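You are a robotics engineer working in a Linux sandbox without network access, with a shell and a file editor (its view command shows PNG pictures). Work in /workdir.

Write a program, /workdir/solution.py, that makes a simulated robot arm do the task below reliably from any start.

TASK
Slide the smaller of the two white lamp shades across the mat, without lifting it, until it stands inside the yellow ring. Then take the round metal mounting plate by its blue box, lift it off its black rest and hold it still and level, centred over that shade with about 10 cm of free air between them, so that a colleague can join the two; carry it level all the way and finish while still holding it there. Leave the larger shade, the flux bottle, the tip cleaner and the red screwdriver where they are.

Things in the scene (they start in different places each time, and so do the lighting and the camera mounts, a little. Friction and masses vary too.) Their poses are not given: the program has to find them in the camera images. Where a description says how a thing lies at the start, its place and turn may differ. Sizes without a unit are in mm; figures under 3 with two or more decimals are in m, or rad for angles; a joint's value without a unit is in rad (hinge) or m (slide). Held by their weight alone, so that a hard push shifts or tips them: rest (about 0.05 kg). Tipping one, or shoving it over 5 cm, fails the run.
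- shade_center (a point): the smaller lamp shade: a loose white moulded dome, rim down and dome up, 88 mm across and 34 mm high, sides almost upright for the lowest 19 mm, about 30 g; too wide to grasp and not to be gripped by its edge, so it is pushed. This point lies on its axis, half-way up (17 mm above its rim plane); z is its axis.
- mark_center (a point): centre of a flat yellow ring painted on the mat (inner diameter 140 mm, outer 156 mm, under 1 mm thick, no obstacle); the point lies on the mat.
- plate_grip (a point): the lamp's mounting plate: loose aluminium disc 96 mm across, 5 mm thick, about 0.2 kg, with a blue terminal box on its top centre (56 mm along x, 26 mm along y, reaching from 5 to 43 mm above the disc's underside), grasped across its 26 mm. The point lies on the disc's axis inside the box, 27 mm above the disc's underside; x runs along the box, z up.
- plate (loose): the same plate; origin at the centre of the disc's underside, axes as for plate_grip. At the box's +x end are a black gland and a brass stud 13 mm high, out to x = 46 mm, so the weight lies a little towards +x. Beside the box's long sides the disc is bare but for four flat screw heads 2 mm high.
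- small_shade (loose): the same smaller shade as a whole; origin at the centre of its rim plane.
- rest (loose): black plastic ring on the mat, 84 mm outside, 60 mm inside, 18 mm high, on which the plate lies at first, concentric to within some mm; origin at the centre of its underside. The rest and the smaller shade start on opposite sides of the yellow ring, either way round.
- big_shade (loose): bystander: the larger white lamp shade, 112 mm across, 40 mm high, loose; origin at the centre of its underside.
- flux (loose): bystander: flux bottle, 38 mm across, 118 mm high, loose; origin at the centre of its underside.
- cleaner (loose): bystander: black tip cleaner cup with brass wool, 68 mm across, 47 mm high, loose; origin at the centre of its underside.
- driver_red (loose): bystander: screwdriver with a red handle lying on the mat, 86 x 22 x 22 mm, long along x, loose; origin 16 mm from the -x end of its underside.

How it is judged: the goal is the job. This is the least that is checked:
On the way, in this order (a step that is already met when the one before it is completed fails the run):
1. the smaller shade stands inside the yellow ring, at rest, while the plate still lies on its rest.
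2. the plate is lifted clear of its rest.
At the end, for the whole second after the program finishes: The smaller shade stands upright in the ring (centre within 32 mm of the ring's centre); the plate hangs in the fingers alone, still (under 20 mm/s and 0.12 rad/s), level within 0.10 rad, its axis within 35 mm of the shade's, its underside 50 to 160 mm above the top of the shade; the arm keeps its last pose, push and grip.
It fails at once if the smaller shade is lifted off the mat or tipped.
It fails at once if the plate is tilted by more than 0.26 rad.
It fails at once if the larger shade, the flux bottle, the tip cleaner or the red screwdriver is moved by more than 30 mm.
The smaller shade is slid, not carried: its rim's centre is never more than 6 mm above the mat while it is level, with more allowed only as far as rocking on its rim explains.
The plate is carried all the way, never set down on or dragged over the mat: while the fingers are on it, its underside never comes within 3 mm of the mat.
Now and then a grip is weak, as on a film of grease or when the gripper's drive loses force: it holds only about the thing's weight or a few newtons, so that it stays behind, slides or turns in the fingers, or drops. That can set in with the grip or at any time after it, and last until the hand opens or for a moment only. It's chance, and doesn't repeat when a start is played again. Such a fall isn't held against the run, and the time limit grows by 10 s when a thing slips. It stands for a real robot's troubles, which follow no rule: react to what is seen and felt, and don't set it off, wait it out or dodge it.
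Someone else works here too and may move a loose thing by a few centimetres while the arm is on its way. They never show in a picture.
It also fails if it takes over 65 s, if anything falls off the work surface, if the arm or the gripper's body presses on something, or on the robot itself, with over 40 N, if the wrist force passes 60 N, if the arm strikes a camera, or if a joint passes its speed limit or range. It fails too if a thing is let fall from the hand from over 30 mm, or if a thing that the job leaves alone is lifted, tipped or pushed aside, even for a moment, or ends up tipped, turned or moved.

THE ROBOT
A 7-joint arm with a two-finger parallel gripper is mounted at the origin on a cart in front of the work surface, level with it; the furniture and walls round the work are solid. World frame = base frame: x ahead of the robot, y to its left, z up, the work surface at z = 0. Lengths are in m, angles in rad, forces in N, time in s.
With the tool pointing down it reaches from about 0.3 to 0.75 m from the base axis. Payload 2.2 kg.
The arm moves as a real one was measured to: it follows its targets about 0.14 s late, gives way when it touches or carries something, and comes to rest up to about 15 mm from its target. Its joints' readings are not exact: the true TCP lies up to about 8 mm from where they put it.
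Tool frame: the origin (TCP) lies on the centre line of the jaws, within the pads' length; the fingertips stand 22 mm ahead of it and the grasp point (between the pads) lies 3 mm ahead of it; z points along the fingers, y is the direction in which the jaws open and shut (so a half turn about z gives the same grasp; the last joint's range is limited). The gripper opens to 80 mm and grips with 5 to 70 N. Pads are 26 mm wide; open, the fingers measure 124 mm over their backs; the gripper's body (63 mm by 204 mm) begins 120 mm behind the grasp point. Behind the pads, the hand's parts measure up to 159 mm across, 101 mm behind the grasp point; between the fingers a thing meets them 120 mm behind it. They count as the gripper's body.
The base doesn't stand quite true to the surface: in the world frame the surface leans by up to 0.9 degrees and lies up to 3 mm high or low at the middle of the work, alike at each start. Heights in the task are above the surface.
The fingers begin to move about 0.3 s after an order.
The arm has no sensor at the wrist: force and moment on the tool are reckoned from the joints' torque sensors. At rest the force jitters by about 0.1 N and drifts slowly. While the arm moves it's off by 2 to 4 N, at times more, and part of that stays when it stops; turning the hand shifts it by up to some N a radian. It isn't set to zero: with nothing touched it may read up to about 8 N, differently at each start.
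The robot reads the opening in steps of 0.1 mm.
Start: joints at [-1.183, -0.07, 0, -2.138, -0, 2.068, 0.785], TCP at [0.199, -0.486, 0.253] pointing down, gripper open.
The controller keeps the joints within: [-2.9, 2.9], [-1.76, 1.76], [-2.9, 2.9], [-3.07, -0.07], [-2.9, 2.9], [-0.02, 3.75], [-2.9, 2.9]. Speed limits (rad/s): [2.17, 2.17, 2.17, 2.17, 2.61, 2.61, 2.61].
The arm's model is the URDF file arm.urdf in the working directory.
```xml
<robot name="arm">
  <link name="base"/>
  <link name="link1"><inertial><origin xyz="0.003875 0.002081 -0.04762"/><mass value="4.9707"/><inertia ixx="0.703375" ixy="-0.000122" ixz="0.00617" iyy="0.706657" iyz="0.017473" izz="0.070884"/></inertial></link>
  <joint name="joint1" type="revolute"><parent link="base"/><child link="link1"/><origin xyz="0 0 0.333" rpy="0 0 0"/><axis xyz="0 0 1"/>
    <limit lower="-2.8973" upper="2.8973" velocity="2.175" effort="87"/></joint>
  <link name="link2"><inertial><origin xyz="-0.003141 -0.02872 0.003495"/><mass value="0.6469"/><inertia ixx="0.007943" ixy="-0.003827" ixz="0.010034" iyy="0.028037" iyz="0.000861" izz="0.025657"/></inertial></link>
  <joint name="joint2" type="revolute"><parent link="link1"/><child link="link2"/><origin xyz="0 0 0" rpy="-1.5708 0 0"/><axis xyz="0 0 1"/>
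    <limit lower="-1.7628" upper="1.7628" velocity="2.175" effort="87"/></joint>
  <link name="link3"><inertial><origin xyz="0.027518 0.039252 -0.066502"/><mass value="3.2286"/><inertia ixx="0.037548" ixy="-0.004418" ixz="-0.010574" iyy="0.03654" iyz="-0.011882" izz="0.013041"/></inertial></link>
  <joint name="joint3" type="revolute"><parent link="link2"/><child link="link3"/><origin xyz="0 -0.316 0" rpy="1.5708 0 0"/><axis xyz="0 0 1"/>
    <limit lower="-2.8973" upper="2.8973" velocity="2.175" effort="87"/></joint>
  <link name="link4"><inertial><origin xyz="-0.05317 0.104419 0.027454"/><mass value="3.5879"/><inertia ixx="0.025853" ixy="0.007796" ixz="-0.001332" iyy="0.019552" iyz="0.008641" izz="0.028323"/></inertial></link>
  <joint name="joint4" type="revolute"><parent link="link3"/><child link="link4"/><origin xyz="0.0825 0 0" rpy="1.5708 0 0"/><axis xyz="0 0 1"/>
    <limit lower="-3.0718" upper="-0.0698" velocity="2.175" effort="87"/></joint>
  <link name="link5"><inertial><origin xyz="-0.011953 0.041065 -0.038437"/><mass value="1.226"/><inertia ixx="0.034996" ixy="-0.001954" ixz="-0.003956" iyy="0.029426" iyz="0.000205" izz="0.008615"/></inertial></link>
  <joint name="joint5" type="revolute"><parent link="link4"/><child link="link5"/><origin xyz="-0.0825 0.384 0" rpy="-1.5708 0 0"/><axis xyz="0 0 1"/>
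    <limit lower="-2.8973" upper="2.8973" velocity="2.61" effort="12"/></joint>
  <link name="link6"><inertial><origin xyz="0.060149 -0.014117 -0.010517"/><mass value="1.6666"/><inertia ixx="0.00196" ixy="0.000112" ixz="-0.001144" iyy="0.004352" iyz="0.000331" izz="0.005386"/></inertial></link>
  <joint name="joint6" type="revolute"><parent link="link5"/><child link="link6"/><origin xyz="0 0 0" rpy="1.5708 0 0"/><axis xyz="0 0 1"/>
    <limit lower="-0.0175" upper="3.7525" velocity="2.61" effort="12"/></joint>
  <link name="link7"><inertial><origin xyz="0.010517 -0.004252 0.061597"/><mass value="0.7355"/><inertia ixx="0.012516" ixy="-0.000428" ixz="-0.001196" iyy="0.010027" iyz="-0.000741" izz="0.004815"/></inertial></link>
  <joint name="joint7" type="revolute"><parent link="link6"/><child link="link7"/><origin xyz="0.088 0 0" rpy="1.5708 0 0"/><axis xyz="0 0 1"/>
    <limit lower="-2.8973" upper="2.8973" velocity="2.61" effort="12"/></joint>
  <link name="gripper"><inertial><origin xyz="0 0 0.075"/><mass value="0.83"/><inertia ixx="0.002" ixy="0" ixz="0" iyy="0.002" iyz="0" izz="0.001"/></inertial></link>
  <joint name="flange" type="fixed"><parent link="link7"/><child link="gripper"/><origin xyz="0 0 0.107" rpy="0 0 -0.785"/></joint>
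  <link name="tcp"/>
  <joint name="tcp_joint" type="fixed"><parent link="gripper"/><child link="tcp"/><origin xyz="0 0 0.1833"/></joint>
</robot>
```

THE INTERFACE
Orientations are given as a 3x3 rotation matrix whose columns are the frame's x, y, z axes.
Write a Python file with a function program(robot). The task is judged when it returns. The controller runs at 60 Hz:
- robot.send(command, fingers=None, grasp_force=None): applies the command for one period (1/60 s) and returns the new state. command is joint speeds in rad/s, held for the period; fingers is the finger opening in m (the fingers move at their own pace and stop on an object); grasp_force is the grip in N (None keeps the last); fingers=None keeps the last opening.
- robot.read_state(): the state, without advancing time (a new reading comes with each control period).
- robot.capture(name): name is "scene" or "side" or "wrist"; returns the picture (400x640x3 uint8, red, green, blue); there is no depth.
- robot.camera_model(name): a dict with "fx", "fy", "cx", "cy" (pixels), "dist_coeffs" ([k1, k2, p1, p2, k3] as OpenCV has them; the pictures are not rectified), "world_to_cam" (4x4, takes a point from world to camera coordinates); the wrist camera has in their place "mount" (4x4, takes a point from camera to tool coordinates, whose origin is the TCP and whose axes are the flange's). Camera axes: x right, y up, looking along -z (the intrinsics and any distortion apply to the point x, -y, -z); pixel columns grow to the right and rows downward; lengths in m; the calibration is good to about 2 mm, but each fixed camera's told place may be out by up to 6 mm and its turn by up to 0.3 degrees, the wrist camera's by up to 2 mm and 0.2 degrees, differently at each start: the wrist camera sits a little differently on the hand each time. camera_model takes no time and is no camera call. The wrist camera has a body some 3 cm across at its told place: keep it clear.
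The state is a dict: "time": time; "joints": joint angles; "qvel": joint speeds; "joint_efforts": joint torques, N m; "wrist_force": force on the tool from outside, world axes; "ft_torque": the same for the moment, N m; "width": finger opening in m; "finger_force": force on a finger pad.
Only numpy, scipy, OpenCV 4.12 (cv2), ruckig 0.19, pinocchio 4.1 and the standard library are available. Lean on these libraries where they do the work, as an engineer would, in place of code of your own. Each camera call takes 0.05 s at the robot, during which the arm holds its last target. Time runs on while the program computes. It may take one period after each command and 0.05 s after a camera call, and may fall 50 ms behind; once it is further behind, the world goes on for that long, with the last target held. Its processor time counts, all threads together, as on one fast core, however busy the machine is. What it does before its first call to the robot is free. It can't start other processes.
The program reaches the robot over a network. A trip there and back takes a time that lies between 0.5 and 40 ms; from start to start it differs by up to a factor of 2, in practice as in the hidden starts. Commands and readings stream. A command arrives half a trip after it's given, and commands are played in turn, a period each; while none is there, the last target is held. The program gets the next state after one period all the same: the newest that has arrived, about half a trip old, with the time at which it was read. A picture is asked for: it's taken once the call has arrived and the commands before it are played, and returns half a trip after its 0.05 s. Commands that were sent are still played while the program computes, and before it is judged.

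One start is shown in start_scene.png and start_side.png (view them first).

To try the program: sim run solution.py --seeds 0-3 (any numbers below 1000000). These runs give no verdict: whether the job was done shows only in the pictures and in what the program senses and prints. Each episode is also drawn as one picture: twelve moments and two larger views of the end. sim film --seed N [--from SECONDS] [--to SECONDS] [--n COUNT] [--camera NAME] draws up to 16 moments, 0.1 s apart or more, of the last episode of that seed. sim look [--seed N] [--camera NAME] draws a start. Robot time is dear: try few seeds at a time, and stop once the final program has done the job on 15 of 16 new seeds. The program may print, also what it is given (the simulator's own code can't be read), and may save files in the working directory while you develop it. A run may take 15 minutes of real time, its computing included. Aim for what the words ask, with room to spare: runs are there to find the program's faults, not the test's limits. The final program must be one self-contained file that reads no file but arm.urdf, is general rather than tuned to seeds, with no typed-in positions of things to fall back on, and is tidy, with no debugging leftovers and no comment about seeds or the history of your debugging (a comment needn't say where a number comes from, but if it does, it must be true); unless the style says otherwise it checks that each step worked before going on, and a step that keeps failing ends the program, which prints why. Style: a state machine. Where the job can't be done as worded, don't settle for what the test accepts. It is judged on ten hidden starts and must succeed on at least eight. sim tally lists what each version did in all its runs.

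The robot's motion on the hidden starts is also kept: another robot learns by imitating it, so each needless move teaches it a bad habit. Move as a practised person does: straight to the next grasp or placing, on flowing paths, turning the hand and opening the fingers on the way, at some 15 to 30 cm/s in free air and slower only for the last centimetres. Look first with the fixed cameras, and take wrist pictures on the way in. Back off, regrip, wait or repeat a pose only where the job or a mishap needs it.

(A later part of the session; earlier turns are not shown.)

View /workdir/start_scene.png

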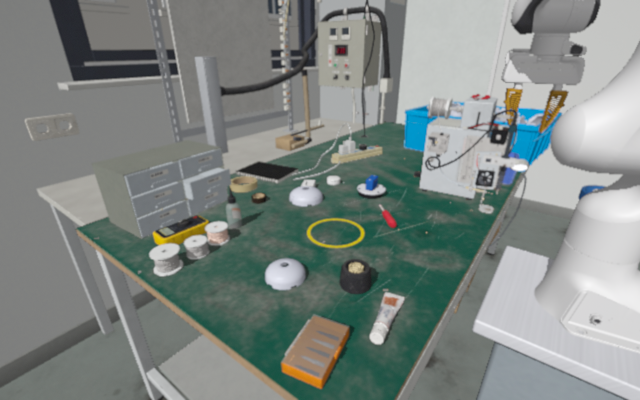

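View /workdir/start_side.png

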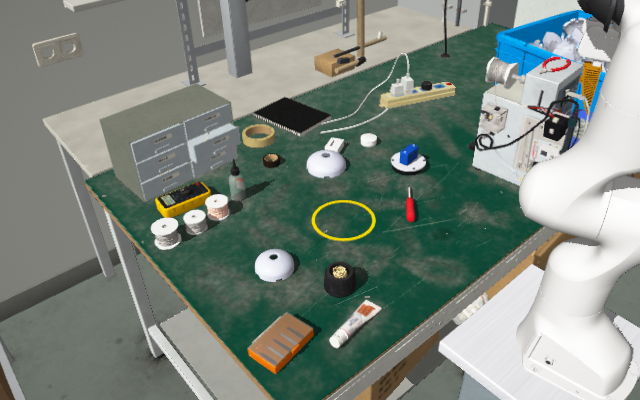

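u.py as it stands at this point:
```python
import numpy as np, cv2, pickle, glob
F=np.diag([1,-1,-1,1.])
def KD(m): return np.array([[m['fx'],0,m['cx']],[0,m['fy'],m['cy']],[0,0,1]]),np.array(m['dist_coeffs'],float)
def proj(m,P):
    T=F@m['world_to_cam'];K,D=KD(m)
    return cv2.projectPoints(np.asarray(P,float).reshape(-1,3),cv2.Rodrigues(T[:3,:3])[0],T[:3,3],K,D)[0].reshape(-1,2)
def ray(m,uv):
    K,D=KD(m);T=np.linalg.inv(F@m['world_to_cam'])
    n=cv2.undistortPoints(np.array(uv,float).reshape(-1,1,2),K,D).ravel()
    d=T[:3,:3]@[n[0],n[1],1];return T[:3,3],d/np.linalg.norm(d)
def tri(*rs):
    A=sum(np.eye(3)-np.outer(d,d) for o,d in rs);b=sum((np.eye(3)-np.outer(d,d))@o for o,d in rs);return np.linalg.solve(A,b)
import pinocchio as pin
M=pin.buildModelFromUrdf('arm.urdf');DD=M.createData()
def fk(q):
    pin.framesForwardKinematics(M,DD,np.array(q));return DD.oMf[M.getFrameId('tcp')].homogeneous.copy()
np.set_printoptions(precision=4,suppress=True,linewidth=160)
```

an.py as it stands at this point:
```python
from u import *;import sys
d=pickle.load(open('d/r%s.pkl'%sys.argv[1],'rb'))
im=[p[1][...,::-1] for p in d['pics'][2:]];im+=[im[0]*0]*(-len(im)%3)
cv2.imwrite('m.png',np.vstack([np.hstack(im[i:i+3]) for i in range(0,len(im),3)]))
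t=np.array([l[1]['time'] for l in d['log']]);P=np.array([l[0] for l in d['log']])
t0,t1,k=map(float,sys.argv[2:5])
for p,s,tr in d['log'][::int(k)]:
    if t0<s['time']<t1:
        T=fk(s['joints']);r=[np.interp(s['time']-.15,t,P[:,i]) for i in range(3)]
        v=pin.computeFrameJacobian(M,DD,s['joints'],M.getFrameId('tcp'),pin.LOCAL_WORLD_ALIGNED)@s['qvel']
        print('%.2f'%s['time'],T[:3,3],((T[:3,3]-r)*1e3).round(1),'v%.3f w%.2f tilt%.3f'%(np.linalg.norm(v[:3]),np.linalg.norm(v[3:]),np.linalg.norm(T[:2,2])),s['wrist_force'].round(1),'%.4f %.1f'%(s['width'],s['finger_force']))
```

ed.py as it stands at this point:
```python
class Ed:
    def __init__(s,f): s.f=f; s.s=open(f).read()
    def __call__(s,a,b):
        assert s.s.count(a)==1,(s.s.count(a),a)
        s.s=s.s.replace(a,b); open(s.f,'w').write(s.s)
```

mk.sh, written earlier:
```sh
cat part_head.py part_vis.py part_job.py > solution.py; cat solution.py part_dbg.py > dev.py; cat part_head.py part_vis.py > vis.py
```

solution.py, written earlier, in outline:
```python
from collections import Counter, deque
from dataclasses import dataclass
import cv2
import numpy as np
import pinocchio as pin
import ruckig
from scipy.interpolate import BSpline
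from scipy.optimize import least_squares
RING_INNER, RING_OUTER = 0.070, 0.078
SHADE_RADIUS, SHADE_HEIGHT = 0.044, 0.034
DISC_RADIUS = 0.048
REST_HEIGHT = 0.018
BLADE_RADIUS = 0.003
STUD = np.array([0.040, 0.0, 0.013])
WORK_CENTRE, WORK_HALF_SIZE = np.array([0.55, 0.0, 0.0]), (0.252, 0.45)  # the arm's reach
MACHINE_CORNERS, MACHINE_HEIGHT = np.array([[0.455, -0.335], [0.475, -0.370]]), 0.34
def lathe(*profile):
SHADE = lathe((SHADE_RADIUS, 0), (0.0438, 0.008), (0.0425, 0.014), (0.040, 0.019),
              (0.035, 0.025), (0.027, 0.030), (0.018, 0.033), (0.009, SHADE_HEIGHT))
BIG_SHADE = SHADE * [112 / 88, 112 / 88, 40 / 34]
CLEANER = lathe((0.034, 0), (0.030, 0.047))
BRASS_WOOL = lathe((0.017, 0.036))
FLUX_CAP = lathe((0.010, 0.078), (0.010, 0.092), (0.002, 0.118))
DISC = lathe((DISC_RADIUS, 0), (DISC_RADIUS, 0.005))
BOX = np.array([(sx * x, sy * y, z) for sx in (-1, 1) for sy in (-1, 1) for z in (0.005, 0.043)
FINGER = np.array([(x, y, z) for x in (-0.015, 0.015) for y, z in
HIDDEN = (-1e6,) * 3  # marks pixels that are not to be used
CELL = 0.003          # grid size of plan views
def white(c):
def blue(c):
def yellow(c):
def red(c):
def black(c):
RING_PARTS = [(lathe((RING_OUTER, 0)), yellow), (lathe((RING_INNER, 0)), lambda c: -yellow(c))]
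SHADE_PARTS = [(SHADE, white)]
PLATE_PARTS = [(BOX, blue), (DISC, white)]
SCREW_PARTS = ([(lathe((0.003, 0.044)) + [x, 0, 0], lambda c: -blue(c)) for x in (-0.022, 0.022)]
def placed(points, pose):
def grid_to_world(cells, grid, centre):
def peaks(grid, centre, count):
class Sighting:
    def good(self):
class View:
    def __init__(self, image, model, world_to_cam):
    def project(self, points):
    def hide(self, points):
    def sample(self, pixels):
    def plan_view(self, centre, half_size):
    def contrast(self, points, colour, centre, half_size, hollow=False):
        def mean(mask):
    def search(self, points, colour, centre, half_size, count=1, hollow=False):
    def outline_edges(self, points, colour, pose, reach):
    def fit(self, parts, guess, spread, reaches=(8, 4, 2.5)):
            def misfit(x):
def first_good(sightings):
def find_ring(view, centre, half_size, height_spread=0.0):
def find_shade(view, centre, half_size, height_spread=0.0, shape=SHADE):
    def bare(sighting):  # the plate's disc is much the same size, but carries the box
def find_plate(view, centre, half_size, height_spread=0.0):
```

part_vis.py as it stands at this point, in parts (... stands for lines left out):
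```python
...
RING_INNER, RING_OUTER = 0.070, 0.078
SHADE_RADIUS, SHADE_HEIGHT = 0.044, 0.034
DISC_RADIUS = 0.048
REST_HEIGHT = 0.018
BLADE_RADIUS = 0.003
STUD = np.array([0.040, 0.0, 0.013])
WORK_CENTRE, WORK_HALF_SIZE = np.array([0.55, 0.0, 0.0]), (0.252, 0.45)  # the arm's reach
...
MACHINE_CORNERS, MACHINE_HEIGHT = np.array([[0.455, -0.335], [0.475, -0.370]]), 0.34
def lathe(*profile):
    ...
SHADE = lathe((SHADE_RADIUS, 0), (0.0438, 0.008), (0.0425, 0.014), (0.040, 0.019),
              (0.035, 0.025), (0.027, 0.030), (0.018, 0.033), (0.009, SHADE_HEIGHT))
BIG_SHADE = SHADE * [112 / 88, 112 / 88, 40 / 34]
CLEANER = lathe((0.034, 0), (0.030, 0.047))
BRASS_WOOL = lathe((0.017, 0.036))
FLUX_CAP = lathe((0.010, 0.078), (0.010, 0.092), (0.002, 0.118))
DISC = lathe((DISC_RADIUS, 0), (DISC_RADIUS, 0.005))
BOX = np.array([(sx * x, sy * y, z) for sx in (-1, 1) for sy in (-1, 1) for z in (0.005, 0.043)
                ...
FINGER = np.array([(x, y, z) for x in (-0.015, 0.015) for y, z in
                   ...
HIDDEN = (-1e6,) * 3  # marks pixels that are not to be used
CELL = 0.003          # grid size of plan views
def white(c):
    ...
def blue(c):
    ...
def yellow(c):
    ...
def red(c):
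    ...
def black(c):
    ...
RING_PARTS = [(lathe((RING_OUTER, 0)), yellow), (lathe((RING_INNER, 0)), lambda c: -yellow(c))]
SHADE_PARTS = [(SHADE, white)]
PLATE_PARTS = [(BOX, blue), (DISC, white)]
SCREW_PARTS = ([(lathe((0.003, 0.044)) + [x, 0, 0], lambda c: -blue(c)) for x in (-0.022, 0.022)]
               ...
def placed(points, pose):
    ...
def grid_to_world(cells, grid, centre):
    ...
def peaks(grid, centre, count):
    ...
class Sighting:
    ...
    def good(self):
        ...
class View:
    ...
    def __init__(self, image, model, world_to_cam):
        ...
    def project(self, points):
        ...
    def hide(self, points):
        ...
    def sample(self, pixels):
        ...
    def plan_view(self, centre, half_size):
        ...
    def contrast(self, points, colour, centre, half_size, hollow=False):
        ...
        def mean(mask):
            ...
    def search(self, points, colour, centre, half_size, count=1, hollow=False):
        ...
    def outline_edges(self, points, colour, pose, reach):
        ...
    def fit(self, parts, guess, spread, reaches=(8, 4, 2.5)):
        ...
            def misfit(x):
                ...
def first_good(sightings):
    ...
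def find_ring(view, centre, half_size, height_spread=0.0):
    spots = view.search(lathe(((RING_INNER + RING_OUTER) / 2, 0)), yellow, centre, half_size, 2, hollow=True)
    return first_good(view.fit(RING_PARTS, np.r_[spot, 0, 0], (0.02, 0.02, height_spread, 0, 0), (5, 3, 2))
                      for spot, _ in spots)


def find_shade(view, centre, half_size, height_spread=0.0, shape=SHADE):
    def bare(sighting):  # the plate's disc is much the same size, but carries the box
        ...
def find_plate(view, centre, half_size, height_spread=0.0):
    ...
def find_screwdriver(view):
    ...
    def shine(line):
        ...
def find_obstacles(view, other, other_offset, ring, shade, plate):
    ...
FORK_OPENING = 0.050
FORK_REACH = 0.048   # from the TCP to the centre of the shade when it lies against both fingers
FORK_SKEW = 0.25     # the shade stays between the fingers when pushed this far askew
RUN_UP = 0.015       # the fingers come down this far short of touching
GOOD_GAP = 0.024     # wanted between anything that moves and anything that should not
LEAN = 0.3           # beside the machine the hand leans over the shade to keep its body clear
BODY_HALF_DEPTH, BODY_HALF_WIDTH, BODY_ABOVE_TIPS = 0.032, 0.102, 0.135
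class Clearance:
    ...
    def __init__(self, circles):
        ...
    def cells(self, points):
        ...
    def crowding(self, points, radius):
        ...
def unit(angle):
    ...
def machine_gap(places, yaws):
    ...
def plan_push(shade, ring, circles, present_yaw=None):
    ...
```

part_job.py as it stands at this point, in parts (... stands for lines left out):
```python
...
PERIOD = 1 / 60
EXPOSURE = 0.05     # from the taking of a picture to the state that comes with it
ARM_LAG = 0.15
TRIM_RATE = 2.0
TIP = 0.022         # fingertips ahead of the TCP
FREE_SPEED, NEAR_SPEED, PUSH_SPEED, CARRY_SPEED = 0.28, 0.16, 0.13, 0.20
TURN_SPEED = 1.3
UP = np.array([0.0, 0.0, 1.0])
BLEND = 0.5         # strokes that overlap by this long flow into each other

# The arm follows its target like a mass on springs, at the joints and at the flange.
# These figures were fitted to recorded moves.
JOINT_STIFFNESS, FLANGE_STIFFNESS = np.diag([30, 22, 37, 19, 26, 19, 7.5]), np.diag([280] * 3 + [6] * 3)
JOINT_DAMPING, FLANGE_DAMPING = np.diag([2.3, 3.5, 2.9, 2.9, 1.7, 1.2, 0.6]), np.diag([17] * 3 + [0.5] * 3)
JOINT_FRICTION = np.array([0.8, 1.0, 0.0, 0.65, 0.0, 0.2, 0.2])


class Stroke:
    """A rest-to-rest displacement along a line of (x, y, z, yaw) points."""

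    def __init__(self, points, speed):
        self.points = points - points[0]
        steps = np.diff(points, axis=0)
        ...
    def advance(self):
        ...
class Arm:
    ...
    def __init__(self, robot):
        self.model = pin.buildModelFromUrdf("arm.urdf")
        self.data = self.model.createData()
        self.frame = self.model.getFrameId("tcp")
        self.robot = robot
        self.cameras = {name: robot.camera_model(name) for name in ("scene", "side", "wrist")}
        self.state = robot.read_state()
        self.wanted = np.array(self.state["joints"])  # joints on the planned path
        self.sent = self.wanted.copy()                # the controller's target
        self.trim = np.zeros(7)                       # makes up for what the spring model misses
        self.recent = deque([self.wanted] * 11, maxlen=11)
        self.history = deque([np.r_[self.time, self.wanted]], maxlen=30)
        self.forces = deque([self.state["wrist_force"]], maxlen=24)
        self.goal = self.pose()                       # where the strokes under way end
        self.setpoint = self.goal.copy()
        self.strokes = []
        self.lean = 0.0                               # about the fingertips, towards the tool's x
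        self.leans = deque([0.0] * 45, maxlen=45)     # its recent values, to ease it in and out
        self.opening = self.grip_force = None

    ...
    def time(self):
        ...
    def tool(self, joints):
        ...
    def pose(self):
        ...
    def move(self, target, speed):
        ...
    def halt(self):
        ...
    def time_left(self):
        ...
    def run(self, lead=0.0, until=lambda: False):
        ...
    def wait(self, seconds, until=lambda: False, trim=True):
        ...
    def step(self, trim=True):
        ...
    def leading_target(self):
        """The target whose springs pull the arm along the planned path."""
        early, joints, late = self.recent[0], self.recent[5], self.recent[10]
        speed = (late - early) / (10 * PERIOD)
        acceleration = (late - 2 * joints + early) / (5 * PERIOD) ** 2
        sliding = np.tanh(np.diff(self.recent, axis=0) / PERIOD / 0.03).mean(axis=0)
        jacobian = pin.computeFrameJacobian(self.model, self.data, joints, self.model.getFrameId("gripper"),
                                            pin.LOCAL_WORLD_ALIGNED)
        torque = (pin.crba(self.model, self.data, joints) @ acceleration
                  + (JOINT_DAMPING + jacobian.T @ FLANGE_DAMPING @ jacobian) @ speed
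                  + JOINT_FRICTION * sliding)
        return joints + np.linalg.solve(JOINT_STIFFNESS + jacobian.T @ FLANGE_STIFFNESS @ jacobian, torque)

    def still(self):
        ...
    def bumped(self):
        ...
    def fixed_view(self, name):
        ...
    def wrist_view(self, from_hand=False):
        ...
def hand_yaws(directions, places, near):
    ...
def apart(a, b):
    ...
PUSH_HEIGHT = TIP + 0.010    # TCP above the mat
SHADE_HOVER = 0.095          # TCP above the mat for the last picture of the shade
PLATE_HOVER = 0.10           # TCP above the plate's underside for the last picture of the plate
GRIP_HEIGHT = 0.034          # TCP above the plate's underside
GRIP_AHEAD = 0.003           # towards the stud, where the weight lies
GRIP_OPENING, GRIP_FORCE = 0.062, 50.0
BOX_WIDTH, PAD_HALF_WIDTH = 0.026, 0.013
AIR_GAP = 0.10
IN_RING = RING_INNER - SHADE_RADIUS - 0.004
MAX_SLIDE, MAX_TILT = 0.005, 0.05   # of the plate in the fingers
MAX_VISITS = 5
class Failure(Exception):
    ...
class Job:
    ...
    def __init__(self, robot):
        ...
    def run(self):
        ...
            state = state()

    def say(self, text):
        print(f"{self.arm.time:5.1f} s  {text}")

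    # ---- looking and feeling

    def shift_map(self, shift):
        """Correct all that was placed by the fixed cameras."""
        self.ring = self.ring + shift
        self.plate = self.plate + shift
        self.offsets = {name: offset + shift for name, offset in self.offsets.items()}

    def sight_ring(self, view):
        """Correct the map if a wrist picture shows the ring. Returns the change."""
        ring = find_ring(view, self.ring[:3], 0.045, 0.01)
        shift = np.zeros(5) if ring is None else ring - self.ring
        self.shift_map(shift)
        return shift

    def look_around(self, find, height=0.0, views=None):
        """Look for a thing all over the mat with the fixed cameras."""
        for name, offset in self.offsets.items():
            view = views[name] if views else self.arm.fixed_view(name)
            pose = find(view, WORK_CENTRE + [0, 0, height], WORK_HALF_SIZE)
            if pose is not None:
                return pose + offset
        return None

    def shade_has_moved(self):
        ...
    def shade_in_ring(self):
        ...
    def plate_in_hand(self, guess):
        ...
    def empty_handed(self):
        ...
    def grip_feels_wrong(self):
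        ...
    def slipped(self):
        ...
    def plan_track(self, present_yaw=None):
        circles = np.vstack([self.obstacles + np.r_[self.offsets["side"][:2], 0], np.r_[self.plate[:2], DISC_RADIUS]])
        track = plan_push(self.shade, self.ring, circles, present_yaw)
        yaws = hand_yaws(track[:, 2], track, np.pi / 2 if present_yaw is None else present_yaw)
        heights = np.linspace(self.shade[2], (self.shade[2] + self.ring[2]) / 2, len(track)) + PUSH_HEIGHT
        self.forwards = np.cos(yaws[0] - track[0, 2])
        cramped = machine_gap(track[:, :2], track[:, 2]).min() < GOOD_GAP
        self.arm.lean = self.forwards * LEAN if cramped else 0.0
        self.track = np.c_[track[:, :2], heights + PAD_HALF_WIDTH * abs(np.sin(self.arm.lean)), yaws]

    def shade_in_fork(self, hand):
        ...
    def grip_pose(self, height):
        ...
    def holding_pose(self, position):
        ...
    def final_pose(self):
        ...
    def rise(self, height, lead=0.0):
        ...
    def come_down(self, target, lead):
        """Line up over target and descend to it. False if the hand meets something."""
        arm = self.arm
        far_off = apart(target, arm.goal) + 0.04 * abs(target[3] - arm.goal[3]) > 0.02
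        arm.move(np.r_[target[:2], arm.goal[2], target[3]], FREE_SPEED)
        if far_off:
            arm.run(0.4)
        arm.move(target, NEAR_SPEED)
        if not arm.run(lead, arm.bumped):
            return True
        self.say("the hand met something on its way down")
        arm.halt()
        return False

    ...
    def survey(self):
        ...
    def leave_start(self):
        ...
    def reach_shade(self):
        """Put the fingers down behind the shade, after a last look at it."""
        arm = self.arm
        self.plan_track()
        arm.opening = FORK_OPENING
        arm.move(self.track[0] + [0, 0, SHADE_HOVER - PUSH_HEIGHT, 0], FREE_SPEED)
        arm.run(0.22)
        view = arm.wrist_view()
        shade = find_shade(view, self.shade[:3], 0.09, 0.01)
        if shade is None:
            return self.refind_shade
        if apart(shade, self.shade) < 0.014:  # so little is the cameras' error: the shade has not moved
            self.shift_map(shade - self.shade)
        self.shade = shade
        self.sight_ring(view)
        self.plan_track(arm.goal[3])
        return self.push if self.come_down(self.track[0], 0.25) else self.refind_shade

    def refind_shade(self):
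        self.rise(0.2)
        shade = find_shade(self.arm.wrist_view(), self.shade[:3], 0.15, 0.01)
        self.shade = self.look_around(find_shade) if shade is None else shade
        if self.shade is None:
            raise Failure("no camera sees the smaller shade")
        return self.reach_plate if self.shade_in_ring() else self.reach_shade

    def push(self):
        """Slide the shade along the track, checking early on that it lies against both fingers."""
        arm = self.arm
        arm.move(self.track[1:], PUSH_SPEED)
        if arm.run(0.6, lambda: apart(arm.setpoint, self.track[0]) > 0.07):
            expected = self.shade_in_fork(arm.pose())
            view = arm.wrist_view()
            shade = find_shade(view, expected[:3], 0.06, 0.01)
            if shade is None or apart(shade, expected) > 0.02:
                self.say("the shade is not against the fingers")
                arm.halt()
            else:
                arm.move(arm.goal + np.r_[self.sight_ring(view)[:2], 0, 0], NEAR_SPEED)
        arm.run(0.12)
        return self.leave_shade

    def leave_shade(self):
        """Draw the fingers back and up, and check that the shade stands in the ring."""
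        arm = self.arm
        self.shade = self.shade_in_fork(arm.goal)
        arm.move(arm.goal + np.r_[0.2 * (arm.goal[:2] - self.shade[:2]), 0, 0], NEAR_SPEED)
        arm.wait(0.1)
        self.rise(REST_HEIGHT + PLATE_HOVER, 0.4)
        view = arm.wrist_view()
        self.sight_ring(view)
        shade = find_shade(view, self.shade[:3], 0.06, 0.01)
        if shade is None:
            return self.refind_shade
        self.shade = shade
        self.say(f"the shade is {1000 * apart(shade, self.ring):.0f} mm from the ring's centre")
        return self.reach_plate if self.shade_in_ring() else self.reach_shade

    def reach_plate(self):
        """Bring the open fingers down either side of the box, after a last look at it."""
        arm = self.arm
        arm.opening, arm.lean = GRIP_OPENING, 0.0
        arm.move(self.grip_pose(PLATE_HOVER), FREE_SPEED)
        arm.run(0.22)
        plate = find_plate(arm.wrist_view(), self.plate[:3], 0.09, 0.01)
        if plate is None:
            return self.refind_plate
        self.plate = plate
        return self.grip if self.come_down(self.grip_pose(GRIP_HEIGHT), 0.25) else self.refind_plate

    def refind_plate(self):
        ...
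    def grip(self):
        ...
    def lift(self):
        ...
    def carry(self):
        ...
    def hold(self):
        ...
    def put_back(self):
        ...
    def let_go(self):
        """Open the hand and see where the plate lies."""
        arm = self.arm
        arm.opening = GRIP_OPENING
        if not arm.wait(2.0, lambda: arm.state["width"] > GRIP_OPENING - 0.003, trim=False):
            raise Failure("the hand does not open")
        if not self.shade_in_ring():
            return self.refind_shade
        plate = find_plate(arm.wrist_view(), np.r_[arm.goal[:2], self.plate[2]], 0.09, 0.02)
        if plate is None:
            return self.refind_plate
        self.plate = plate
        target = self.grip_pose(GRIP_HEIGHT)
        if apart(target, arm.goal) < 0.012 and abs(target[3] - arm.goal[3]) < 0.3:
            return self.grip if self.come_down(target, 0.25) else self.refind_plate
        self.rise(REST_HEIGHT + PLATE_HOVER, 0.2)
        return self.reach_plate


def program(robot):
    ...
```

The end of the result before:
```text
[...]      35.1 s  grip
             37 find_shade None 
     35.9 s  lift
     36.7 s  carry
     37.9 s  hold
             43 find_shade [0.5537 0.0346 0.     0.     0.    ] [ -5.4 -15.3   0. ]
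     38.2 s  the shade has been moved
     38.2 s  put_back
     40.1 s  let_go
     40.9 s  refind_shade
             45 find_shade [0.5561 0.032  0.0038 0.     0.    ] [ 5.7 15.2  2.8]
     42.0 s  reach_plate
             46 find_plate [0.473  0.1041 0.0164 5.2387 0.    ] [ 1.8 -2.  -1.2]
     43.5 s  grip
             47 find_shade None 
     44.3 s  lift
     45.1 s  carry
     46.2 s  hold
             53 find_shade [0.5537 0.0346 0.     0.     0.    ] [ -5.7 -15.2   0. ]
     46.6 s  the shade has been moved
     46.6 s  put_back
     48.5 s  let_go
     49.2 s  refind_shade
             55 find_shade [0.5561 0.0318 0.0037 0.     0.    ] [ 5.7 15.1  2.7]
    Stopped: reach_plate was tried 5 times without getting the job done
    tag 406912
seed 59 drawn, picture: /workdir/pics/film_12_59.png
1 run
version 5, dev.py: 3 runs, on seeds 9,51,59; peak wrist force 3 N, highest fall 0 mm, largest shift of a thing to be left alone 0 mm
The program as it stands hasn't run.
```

```bash
cd /workdir; python3 -c "
from u import *
g=lambda t,i:pickle.load(open(f'd/r{t}.pkl','rb'))['pics'][i][1][...,::-1]
cv2.imwrite('m2.png',np.vstack([np.hstack([g(406912,i) for i in(3,4,5)]),np.hstack([g(406912,7),g(406912,15),g(408464,5)])]))"; python3 an.py 406912 7.3 8.8 6;  python3 an.py 406912 9.2 11 6; python3 an.py 406912 13 15.8 10
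```

View /workdir/m2.png

```text
7.32 [ 0.5662 -0.0543  0.0357] [ 0.7  4.8 -1.2] v0.110 w0.42 tilt0.302 [-4.7 -3.9  0.4] 0.0500 0.0
7.42 [ 0.5621 -0.0441  0.0356] [ 2.   3.2 -1.2] v0.119 w0.52 tilt0.309 [-5.6 -4.5 -0. ] 0.0500 0.1
7.52 [ 0.5572 -0.033   0.0347] [ 2.2  2.3 -2.1] v0.117 w0.53 tilt0.310 [-4.6 -4.  -1.8] 0.0500 0.1
7.62 [ 0.5537 -0.0229  0.0348] [ 1.8  1.3 -2. ] v0.096 w0.35 tilt0.308 [-4.8 -2.5 -0.4] 0.0500 0.1
7.72 [ 0.5521 -0.0149  0.0354] [ 1.   0.9 -1.4] v0.067 w0.14 tilt0.306 [-5.1 -3.3 -0.8] 0.0500 0.0
7.82 [ 0.5515 -0.0095  0.0355] [ 0.4  2.  -1.3] v0.043 w0.06 tilt0.302 [-5.  -3.4 -0.3] 0.0500 0.0
7.92 [ 0.5512 -0.007   0.0353] [ 0.1  3.2 -1.5] v0.007 w0.03 tilt0.299 [-4.9 -2.6 -1. ] 0.0500 0.1
8.02 [ 0.5513 -0.0068  0.0359] [ 0.4  4.4 -1. ] v0.021 w0.04 tilt0.297 [-5.5 -2.4 -1.8] 0.0500 0.0
8.12 [ 0.5523 -0.0074  0.0407] [1.8 7.1 1.6] v0.082 w0.03 tilt0.297 [-5.8 -3.  -2.5] 0.0500 0.0
8.22 [ 0.553  -0.0086  0.052 ] [3.  9.3 5.1] v0.141 w0.01 tilt0.298 [-5.2 -4.2 -2.1] 0.0500 0.0
8.38 [ 0.5521 -0.011   0.0758] [2.2 8.6 3.4] v0.143 w0.02 tilt0.299 [-6.1 -3.  -0.9] 0.0500 0.0
8.47 [ 0.5512 -0.0121  0.0878] [1.3 7.4 0.3] v0.101 w0.05 tilt0.298 [-4.7 -4.  -0.3] 0.0500 0.0
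8.57 [ 0.5489 -0.0124  0.0969] [-0.9  6.9 -1.1] v0.090 w0.13 tilt0.295 [-5.3 -3.  -1.5] 0.0500 0.0
8.68 [ 0.5451 -0.0097  0.1043] [-3.   7.5 -7.2] v0.098 w0.44 tilt0.275 [-4.5 -3.2 -1. ] 0.0501 0.0
8.78 [ 0.5383 -0.002   0.1096] [-4.3  8.1 -8.1] v0.142 w0.94 tilt0.226 [-4.8 -4.5 -0.7] 0.0570 0.0
9.33 [0.4738 0.0754 0.1201] [ 3.5 -7.4  1.1] v0.072 w0.39 tilt0.003 [-3.7 -4.7 -1. ] 0.0619 0.0
9.43 [0.4692 0.0788 0.119 ] [ 1.1 -6.8  0. ] v0.055 w0.23 tilt0.002 [-4.9 -5.7 -1.2] 0.0619 0.0
9.53 [0.4665 0.0848 0.1172] [ 0.6 -4.9 -1.2] v0.086 w0.15 tilt0.004 [-2.9 -5.4 -1. ] 0.0619 0.0
9.63 [0.4652 0.0938 0.1129] [-1.1 -1.  -2.3] v0.113 w0.04 tilt0.005 [-3.9 -5.2 -0.9] 0.0619 0.0
9.73 [0.4651 0.1017 0.1048] [-2.2  0.2 -2.6] v0.113 w0.10 tilt0.005 [-3.9 -4.3 -0.8] 0.0619 0.0
9.83 [0.4663 0.1056 0.0946] [-1.6 -0.6 -1.1] v0.110 w0.05 tilt0.002 [-3.5 -3.2  1. ] 0.0619 0.0
9.93 [0.4678 0.1062 0.0836] [-0.3 -1.   1.2] v0.111 w0.04 tilt0.002 [-3.  -4.9 -1.5] 0.0619 0.0
10.03 [0.4687 0.1064 0.0733] [ 0.7 -0.8  3.5] v0.094 w0.03 tilt0.006 [-3.4 -5.  -1.1] 0.0619 0.0
10.13 [0.4696 0.1066 0.0655] [ 1.5 -0.5  5.6] v0.062 w0.02 tilt0.008 [-2.9 -4.9 -2. ] 0.0619 0.0
10.23 [0.4698 0.1067 0.0606] [ 1.7 -0.5  6. ] v0.039 w0.03 tilt0.007 [-2.5 -4.5 -1.6] 0.0619 0.0
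10.39 [0.4682 0.1064 0.0568] [ 0.1 -0.8  3.8] v0.011 w0.02 tilt0.002 [-4.4 -4.6 -0.3] 0.0573 0.0
10.49 [0.4679 0.1063 0.0564] [-0.1 -0.9  3.4] v0.002 w0.00 tilt0.001 [-4.  -4.7 -1.1] 0.0479 0.0
10.59 [0.4679 0.1063 0.0563] [-0.2 -0.9  3.3] v0.001 w0.00 tilt0.000 [-4.2 -4.9 -1.3] 0.0380 0.0
10.69 [0.4678 0.1063 0.0561] [-0.2 -0.8  3.1] v0.001 w0.01 tilt0.000 [-2.9 -4.7 -1.3] 0.0281 0.0
10.85 [0.4678 0.1063 0.0561] [-0.3 -0.8  3.1] v0.001 w0.00 tilt0.000 [-4.2 -5.2 -0.7] 0.0239 50.0
10.95 [0.4678 0.1063 0.0561] [-0.3 -0.8  3.1] v0.000 w0.00 tilt0.000 [-4.3 -5.2 -0.7] 0.0239 50.0
13.28 [0.5544 0.0305 0.1742] [-2.6  0.   0.7] v0.000 w0.00 tilt0.003 [-3.6 -4.4 -4.6] 0.0239 50.0
13.44 [0.5536 0.0315 0.1736] [-1.9 -0.2  1. ] v0.035 w0.06 tilt0.001 [-2.9 -5.  -2.6] 0.0239 50.0
13.61 [0.5465 0.04   0.1652] [ 0.9 -0.3 -0.9] v0.130 w0.03 tilt0.004 [-3.1 -6.3 -3.3] 0.0239 50.0
13.78 [0.5311 0.0565 0.1507] [ 5.4 -1.  -2.3] v0.183 w0.02 tilt0.003 [-3.3 -5.3 -2.4] 0.0239 50.0
13.94 [0.51   0.076  0.1361] [ 6.8 -1.  -2. ] v0.198 w0.02 tilt0.002 [-3.  -4.2 -2.4] 0.0239 50.0
14.17 [0.4835 0.0967 0.1221] [ 6.3 -2.7  1.1] v0.096 w0.02 tilt0.001 [-4.3 -4.  -3.8] 0.0239 50.0
14.33 [0.4746 0.1017 0.1167] [ 3.5 -3.1  0. ] v0.064 w0.03 tilt0.001 [-3.4 -5.4 -3.7] 0.0239 50.0
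14.50 [0.4684 0.1033 0.1057] [-0.5 -3.3 -2.8] v0.094 w0.03 tilt0.006 [-5.  -4.1 -2.6] 0.0239 50.0
14.67 [0.4674 0.1046 0.089 ] [-1.6 -2.  -1.9] v0.103 w0.04 tilt0.004 [-3.7 -5.3 -2.6] 0.0239 50.0
14.83 [0.4694 0.1055 0.0734] [ 0.5 -1.1  2.7] v0.080 w0.04 tilt0.003 [-3.8 -5.5 -2.8] 0.0239 50.0
15.00 [0.4709 0.1063 0.064 ] [ 2.  -0.3  6. ] v0.037 w0.01 tilt0.007 [-3.6 -4.8 -2.1] 0.0239 50.0
15.17 [0.4695 0.1064 0.0601] [ 0.6 -0.2  4.3] v0.011 w0.02 tilt0.002 [-3.7 -5.1 -2.9] 0.0239 50.0
15.33 [0.4693 0.1065 0.0597] [ 0.4 -0.1  3.9] v0.001 w0.00 tilt0.001 [-3.9 -4.9 -2.7] 0.0239 50.0
15.50 [0.4693 0.1065 0.0597] [ 0.4 -0.1  3.9] v0.003 w0.01 tilt0.001 [-4.  -5.  -0.2] 0.0355 0.0
15.67 [0.4693 0.1065 0.0597] [ 0.4 -0.1  3.9] v0.003 w0.01 tilt0.001 [-4.2 -5.  -0.7] 0.0520 0.0
```

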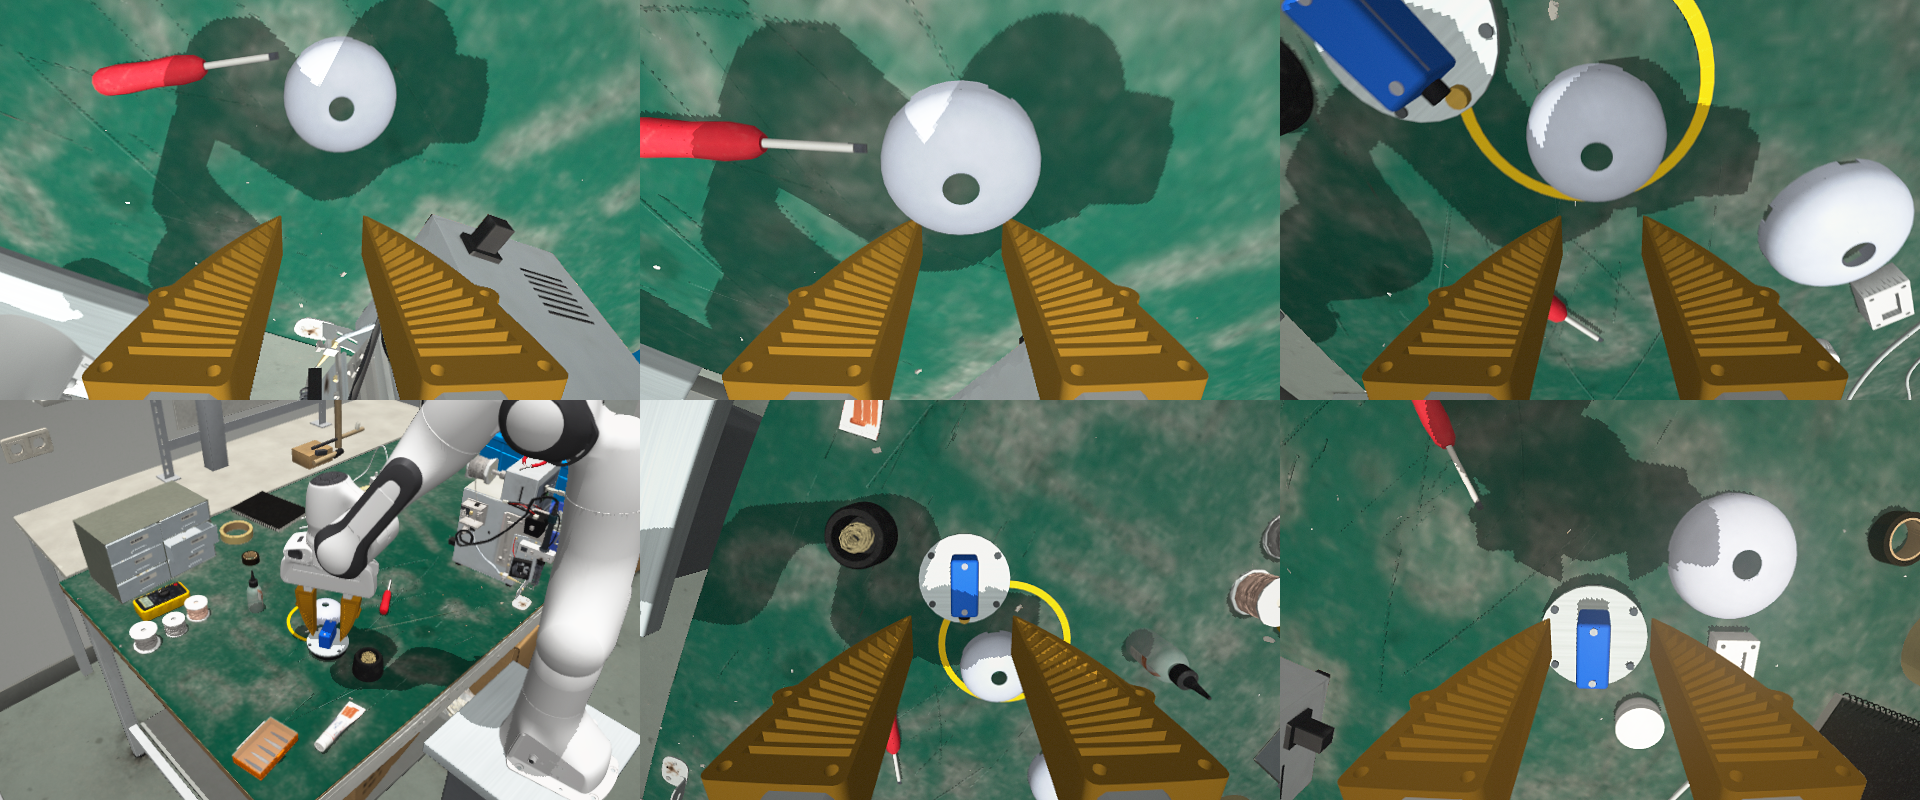

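```bash
cd /workdir; cat > lag.py <<'E'
from u import *
FID=M.getFrameId('tcp')
for tag in(408464,442922,410478):
    D=pickle.load(open(f'd/r{tag}.pkl','rb'));d=D['log'];t=np.array([l[1]['time'] for l in d]);P=np.array([l[0][:3] for l in d]);tr=np.array([l[2] for l in d])
    trd=np.array([np.interp(t-.2,t,x) for x in tr.T]).T;X=np.array([fk(l[1]['joints']-x)[:3,3] for l,x in zip(d,trd)])
    print(tag,np.mean([p[3]['time']-p[2]['time'] for p in D['pics'][2:]]).round(3),[(round(L,2),round(1e3*float((X-np.array([np.interp(t-L,t,x) for x in P.T]).T).std(0).mean()),2)) for L in(.1,.11,.12,.13,.14,.15,.16)])
E
python3 lag.py
```

```text
408464 0.063 [(0.1, 5.21), (0.11, 4.42), (0.12, 3.7), (0.13, 3.08), (0.14, 2.64), (0.15, 2.5), (0.16, 2.72)]
442922 0.063 [(0.1, 5.04), (0.11, 4.25), (0.12, 3.52), (0.13, 2.9), (0.14, 2.46), (0.15, 2.34), (0.16, 2.59)]
410478 0.063 [(0.1, 4.99), (0.11, 4.2), (0.12, 3.46), (0.13, 2.82), (0.14, 2.35), (0.15, 2.19), (0.16, 2.4)]
```

```bash
cd /workdir; cat >> lag.py <<'E'
    from scipy.ndimage import gaussian_filter1d as g
    R=np.array([np.interp(t-.15,t,x) for x in P.T]).T;V=np.gradient(g(P,4,axis=0),axis=0)*60;A=np.gradient(V,axis=0)*60
    V,A=[np.array([np.interp(t-.15,t,x) for x in Z.T]).T for Z in(V,A)]
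    for i in range(3):
        B=np.c_[V[:,i],A[:,i],np.tanh(V[:,i]/.015),t*0+1];x=np.linalg.lstsq(B,(X-R)[:,i])[0];print(i,x,(X-R)[:,i].std().round(4),((X-R)[:,i]-B@x).std().round(4))
import solution as S
q=d[400][1]['joints'];J=pin.computeFrameJacobian(M,DD,q,M.getFrameId('gripper'),pin.LOCAL_WORLD_ALIGNED);print((J@np.linalg.solve(S.JOINT_STIFFNESS+J.T@S.FLANGE_STIFFNESS@J,pin.crba(M,DD,q))@np.linalg.inv(np.vstack([J,np.eye(7)[2]])))[:3,:3])
E
python3 lag.py
```

```text
408464 0.063 [(0.1, 5.21), (0.11, 4.42), (0.12, 3.7), (0.13, 3.08), (0.14, 2.64), (0.15, 2.5), (0.16, 2.72)]
0 [ 0.0169  0.0053 -0.0008  0.0018] 0.0018 0.0016
1 [-0.0004  0.0071 -0.0002  0.    ] 0.0023 0.0016
2 [ 0.0159  0.008  -0.0025 -0.0049] 0.0034 0.0026
442922 0.063 [(0.1, 5.04), (0.11, 4.25), (0.12, 3.52), (0.13, 2.9), (0.14, 2.46), (0.15, 2.34), (0.16, 2.59)]
0 [ 0.0173  0.0055 -0.0015  0.0017] 0.0017 0.0015
1 [ 0.0016  0.0068  0.     -0.0005] 0.0022 0.0016
2 [ 0.0104  0.0084 -0.0015 -0.0045] 0.0031 0.0023
410478 0.063 [(0.1, 4.99), (0.11, 4.2), (0.12, 3.46), (0.13, 2.82), (0.14, 2.35), (0.15, 2.19), (0.16, 2.4)]
0 [ 0.0164  0.0044 -0.0008  0.0015] 0.0014 0.0012
1 [-0.0002  0.0073 -0.0004  0.0004] 0.002 0.0013
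2 [ 0.0156  0.0078 -0.0024 -0.0046] 0.0032 0.0024
[[ 0.0114 -0.0011 -0.0012]
 [-0.0014  0.0148 -0.0001]
 [-0.0045 -0.001   0.0189]]
```

```bash
cd /workdir; python3 - <<'E'
from ed import Ed
rep=Ed('part_vis.py')
rep('''    return first_good(view.fit(RING_PARTS, np.r_[spot, 0, 0], (0.02, 0.02, height_spread, 0, 0), (5, 3, 2))
                      for spot, _ in spots)
''','''    fits = (view.fit(RING_PARTS, np.r_[spot, 0, 0], (0.02, 0.02, height_spread, 0, 0), (6, 3, 2)) for spot, _ in spots)
    return next((s.pose for s in fits if s.match * s.visible > 0.3), None)  # things on it may hide the rest
''')
rep=Ed('part_job.py')
rep("torque = (pin.crba","torque = (INERTIA_SHARE * pin.crba")
rep("0.0, 0.2, 0.2])\n","0.0, 0.2, 0.2])\nINERTIA_SHARE = 0.55\n")
rep("deque([0.0] * 45, maxlen=45)","deque([0.0] * 72, maxlen=72)")
rep('''        if apart(shade, self.shade) < 0.014:  # so little is the cameras' error: the shade has not moved
            self.shift_map(shade - self.shade)
''','')
s=rep.s
rep(s[s.index("    def shift_map"):s.index("    def look_around")],'''    def sight_ring(self, view):
        """If a wrist picture shows the ring, correct all that the fixed cameras placed. Returns the change."""
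        ring = find_ring(view, self.ring[:3], 0.045, 0.01)
        shift = np.zeros(5) if ring is None else ring - self.ring
        self.ring = self.ring + shift
        self.plate = self.plate + shift
        self.offsets = {name: offset + shift for name, offset in self.offsets.items()}
        return shift

''')
rep('''        shade = find_shade(self.arm.wrist_view(), self.shade[:3], 0.15, 0.01)
''','''        view = self.arm.wrist_view()
        self.sight_ring(view)
        shade = find_shade(view, self.shade[:3], 0.15, 0.01)
''')
rep('''        cramped = machine_gap(track[:, :2], track[:, 2]).min() < GOOD_GAP
''','''        cramped = self.arm.lean or machine_gap(track[:, :2], track[:, 2]).min() < GOOD_GAP
''')
rep('''            arm.run(0.4)
''','''            arm.run(0.4)
        arm.wait(1.0, lambda: arm.leans[24] == arm.lean)
''')
rep('''        arm.run(0.12)
''','''        if arm.lean and arm.run(0.1, lambda: machine_gap(arm.setpoint[:2], arm.setpoint[3]) > GOOD_GAP):
            arm.lean = 0.0
        arm.run(0.1)
''')
rep("arm.opening, arm.lean = GRIP_OPENING, 0.0","arm.opening = GRIP_OPENING")
rep('''        self.shade = self.shade_in_fork(arm.goal)
''','''        arm.lean = 0.0
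        self.shade = self.shade_in_fork(arm.goal)
''')
rep('''        self.rise(0.2)
''','''        self.rise(0.2)
        self.arm.lean = 0.0
''')
E
sh mk.sh; sim run dev.py --seeds 59 | grep -v ' hand \['; sim run dev.py --seeds 34-37 ; sim tally | tail -2
```

```text
seed 59: ran (17.02 s, 0.17 s of it while the program computed)
  peaks (forces smoothed over 0.04 s; joint_speed as a share of its limit): {'wrist_N': 2.91, 'joint_speed': 0.57}; upsets: ['small_shade was moved 15 mm at 3.3 s']
  printed:
      0.0 s  survey
             1 find_shade [ 0.5264 -0.2227  0.      0.      0.    ] 
             1 find_plate [0.4672 0.1094 0.018  5.2549 0.    ] 
      0.1 s  leave_start
             2 find_ring [ 0.5487  0.0554 -0.002   0.      0.    ] [-0.3 -5.7 -2. ]
      2.1 s  reach_shade
             3 find_shade [ 0.5231 -0.2404  0.0008  0.      0.    ] [ -3.  -12.1   2.9]
             3 find_ring None 
      4.4 s  push
             4 find_shade [ 0.5548 -0.2294  0.0017  0.      0.    ] [-0.6  1.1  0.8]
             4 find_ring None 
      7.9 s  leave_shade
             5 find_ring [0.5498 0.0595 0.0037 0.     0.    ] [1.1 4.2 5.7]
             5 find_shade [0.5584 0.047  0.0015 0.     0.    ] [-1.4 -2.8  0.6]
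      8.5 s  the shade is 15 mm from the ring's centre
      8.5 s  reach_plate
             6 find_plate [0.4667 0.1101 0.0191 5.2239 0.    ] [-1.4  2.2 -2.6]
     10.2 s  grip
             7 find_shade None 
     11.0 s  lift
     11.2 s  the grip has given way
     11.2 s  put_back
     11.6 s  let_go
             10 find_plate [0.4667 0.1097 0.0186 5.2233 0.    ] [-2.1  2.4 -0.5]
     12.3 s  grip
             11 find_shade None 
     13.2 s  lift
     13.9 s  carry
     15.1 s  hold
             17 find_shade [0.5578 0.0489 0.     0.     0.    ] [0.2 0.4 0. ]
     15.7 s  done: the plate hangs 100 mm above the shade, 0 mm off its axis, tilted 0.002 rad
    tag 406912
seed 59 drawn, picture: /workdir/pics/film_13_59.png
1 run
seed 34: ran (15.12 s, 0.12 s of it while the program computed)
  peaks (forces smoothed over 0.04 s; joint_speed as a share of its limit): {'wrist_N': 3.16, 'joint_speed': 0.52}
  printed:
      0.0 s  survey
             1 find_shade [ 0.5787 -0.0377  0.      0.      0.    ] 
             1 find_plate [0.5758 0.3822 0.018  1.0948 0.    ] 
      0.1 s  leave_start
             2 find_ring [ 0.499   0.061  -0.0028  0.      0.    ] [ 1.4 -5.6 -2.8]
      2.1 s  reach_shade
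             3 find_shade [ 0.5854 -0.044  -0.0007  0.      0.    ] [ 5.3 -0.7  2.1]
             3 find_ring [0.5033 0.0602 0.0024 0.     0.    ] [ 4.3 -0.8  5.2]
      4.7 s  push
             4 find_shade [ 0.5669 -0.0155  0.0021  0.      0.    ] [ 0.4 -1.4  2.8]
             4 find_ring [0.5024 0.0623 0.0032 0.     0.    ] [-0.9  2.   0.8]
      6.3 s  leave_shade
             5 find_ring [0.5039 0.0622 0.0038 0.     0.    ] [ 1.4 -0.   0.6]
             5 find_shade [0.5114 0.0509 0.002  0.     0.    ] [ 1.5 -4.   2.7]
      6.9 s  the shade is 14 mm from the ring's centre
      6.9 s  reach_plate
             6 find_plate [0.5821 0.3777 0.0201 1.1    0.    ] [-0.  -0.2 -1.7]
      9.4 s  grip
             7 find_shade [0.505  0.0554 0.     0.     0.    ] [-0.1  0.2  0. ]
             8 hand [-0.003   0.0006 -0.0336 -0.0034  0.001 ] 
     10.2 s  lift
             9 hand [-0.003   0.0006 -0.0336 -0.002   0.001 ] 
             10 hand [-0.0029  0.0006 -0.0335 -0.0025  0.    ] 
     11.0 s  carry
             11 hand [-0.003   0.0006 -0.0335 -0.0027  0.0013] 
     13.2 s  hold
             12 hand [-0.0029  0.0006 -0.0335 -0.0019  0.0003] 
             13 find_shade [0.5053 0.0549 0.     0.     0.    ] [ 0.2 -0.3  0. ]
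             14 hand [-0.0029  0.0006 -0.0335 -0.0018  0.0004] 
     13.8 s  done: the plate hangs 100 mm above the shade, 1 mm off its axis, tilted 0.000 rad
    tag 430814
seed 35: ran (15.22 s, 0.12 s of it while the program computed)
  peaks (forces smoothed over 0.04 s; joint_speed as a share of its limit): {'wrist_N': 3.01, 'joint_speed': 0.46}; upsets: ['small_shade was moved 22 mm at 3.0 s']
  printed:
      0.0 s  survey
             1 find_shade [ 0.5056 -0.2465  0.      0.      0.    ] 
             1 find_plate [0.5955 0.1491 0.018  5.0532 0.    ] 
      0.1 s  leave_start
             2 find_ring [ 0.5253  0.0233 -0.0014  0.      0.    ] [  3.7 -12.3  -1.4]
      2.1 s  reach_shade
             3 find_shade [ 0.5156 -0.2826  0.0003  0.      0.    ] [  6.3 -23.7   1.7]
             3 find_ring None 
      5.0 s  push
             4 find_shade [ 0.5286 -0.2495  0.0014  0.      0.    ] [-0.7 -0.6  1.1]
             4 find_ring None 
      8.1 s  leave_shade
             5 find_ring [0.5308 0.025  0.002  0.     0.    ] [5.5 1.7 3.3]
             5 find_shade [0.5266 0.0193 0.0001 0.     0.    ] [ 1.3 -4.  -0.3]
      8.7 s  the shade is 7 mm from the ring's centre
      8.7 s  reach_plate
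             6 find_plate [0.6064 0.1395 0.0171 4.9754 0.    ] [ 1.8  1.  -2.9]
     10.4 s  grip
             7 find_shade [0.5171 0.0302 0.     0.     0.    ] [-0.3  0.4  0. ]
             8 hand [ 0.0032 -0.0004 -0.033   0.0043  0.0057] 
     11.2 s  lift
             9 hand [ 0.0032 -0.0004 -0.0329  0.0042  0.006 ] 
             10 hand [ 0.0031 -0.0004 -0.033   0.0027  0.0088] 
     12.0 s  carry
             11 hand [ 0.0032 -0.0004 -0.0329  0.0043  0.0062] 
     13.3 s  hold
             12 hand [ 0.0033 -0.0004 -0.0328  0.0044  0.0063] 
             13 find_shade [0.5171 0.0303 0.     0.     0.    ] [-0.3  0.4  0. ]
             14 hand [ 0.0033 -0.0004 -0.0328  0.0043  0.0063] 
     13.9 s  done: the plate hangs 99 mm above the shade, 1 mm off its axis, tilted 0.006 rad
    tag 421607
seed 36: ran (20.53 s, 0.18 s of it while the program computed)
  peaks (forces smoothed over 0.04 s; joint_speed as a share of its limit): {'wrist_N': 21.59, 'joint_speed': 0.44}
  printed:
      0.0 s  survey
             1 find_shade [0.536  0.2282 0.     0.     0.    ] 
             1 find_plate [ 0.4836 -0.2712  0.018   5.3415  0.    ] 
      0.1 s  leave_start
             2 find_ring [ 0.5154  0.016  -0.0012  0.      0.    ] [-0.8 -6.1 -1.2]
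      2.1 s  reach_shade
             3 find_shade [0.5406 0.2276 0.0015 0.     0.    ] [5.5 5.5 2.7]
             3 find_ring [0.521  0.0237 0.0026 0.     0.    ] [5.6 7.7 3.8]
      5.4 s  push
             4 find_shade [0.5394 0.1902 0.0021 0.     0.    ] [ 1.  -1.6  0.6]
             4 find_ring None 
      7.6 s  leave_shade
             5 find_ring [0.5188 0.0219 0.0029 0.     0.    ] [-2.2 -1.8  0.3]
             5 find_shade [0.5224 0.0249 0.0022 0.     0.    ] [1.4 1.2 0.7]
      8.2 s  the shade is 5 mm from the ring's centre
      8.2 s  reach_plate
             6 find_plate None 
      9.9 s  refind_plate
             7 find_plate [ 0.4813 -0.2707  0.0165  5.3858  0.    ] [-4.8  0.8 -4.5]
     10.6 s  reach_plate
             8 find_plate [ 0.4815 -0.2704  0.0165  5.3871  0.    ] [0.1 0.3 0.1]
     11.8 s  the hand met something on its way down
     11.8 s  refind_plate
             9 find_plate [ 0.4813 -0.2706  0.0163  5.3864  0.    ] [-0.2 -0.1 -0.3]
     12.8 s  reach_plate
             10 find_plate [ 0.4816 -0.2705  0.0154  5.386   0.    ] [ 0.3  0.1 -0.9]
     13.9 s  the hand met something on its way down
     13.9 s  refind_plate
             11 find_plate [ 0.4814 -0.2706  0.017   5.3859  0.    ] [-0.2 -0.1  1.6]
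     14.9 s  reach_plate
             12 find_plate [ 0.4815 -0.2704  0.0156  5.3874  0.    ] [ 0.1  0.2 -1.4]
     16.1 s  the hand met something on its way down
     16.1 s  refind_plate
             13 find_plate [ 0.4814 -0.2706  0.017   5.3873  0.    ] [-0.1 -0.2  1.4]
     17.0 s  reach_plate
             14 find_plate [ 0.4815 -0.2704  0.0157  5.3871  0.    ] [ 0.1  0.2 -1.3]
     18.2 s  the hand met something on its way down
     18.2 s  refind_plate
             15 find_plate [ 0.4813 -0.2706  0.0162  5.3868  0.    ] [-0.2 -0.2  0.5]
    Stopped: reach_plate was tried 5 times without getting the job done
    tag 422994
seed 37: ran (14.07 s, 0.16 s of it while the program computed)
  peaks (forces smoothed over 0.04 s; joint_speed as a share of its limit): {'wrist_N': 2.63, 'joint_speed': 0.54}
  printed:
      0.0 s  survey
             1 find_shade [0.5621 0.1334 0.     0.     0.    ] 
             1 find_plate [ 0.5427 -0.1453  0.018   5.5394  0.    ] 
      0.1 s  leave_start
             2 find_ring [ 0.5586  0.0365 -0.0029  0.      0.    ] [-8.1 -9.3 -2.9]
      2.1 s  reach_shade
             3 find_shade [0.5561 0.1297 0.001  0.     0.    ] [2.1 5.6 3.9]
             3 find_ring [0.5603 0.0446 0.0031 0.     0.    ] [1.7 8.1 6. ]
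      5.1 s  push
      6.3 s  leave_shade
             4 find_ring [0.5597 0.0446 0.0026 0.     0.    ] [-0.6 -0.1 -0.4]
             4 find_shade [0.5606 0.0463 0.0017 0.     0.    ] [0.3 1.7 0.7]
      7.0 s  the shade is 2 mm from the ring's centre
      7.0 s  reach_plate
             5 find_plate [ 0.533  -0.1464  0.0163  5.5904  0.    ] [-2.6  0.1 -4.4]
      9.0 s  grip
             6 find_shade [0.568  0.0487 0.     0.     0.    ] [0.4 1.1 0. ]
             7 hand [ 0.0043  0.0003 -0.032   0.0024  0.0011] 
      9.8 s  lift
             8 hand [ 0.0043  0.0003 -0.032   0.0028  0.0012] 
             9 hand [ 0.0043  0.0003 -0.0321  0.0025  0.0005] 
     10.6 s  carry
             10 hand [ 0.0043  0.0003 -0.0322  0.0028  0.0001] 
     12.2 s  hold
             11 hand [ 0.0043  0.0004 -0.0322  0.0025 -0.0004] 
             12 find_shade [0.5678 0.0487 0.     0.     0.    ] [0.2 1.1 0. ]
             13 hand [ 0.0043  0.0004 -0.0322  0.0023 -0.0002] 
     12.7 s  done: the plate hangs 100 mm above the shade, 1 mm off its axis, tilted 0.000 rad
    tag 418726
seed 34 drawn, picture: /workdir/pics/film_17_34.png
seed 35 drawn, picture: /workdir/pics/film_17_35.png
seed 36 drawn, picture: /workdir/pics/film_17_36.png
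seed 37 drawn, picture: /workdir/pics/film_17_37.png
4 run
version 6, dev.py: 5 runs, on seeds 34-37,59; peak wrist force 22 N, highest fall 0 mm, largest shift of a thing to be left alone 0 mm
The program as it stands hasn't run.
```

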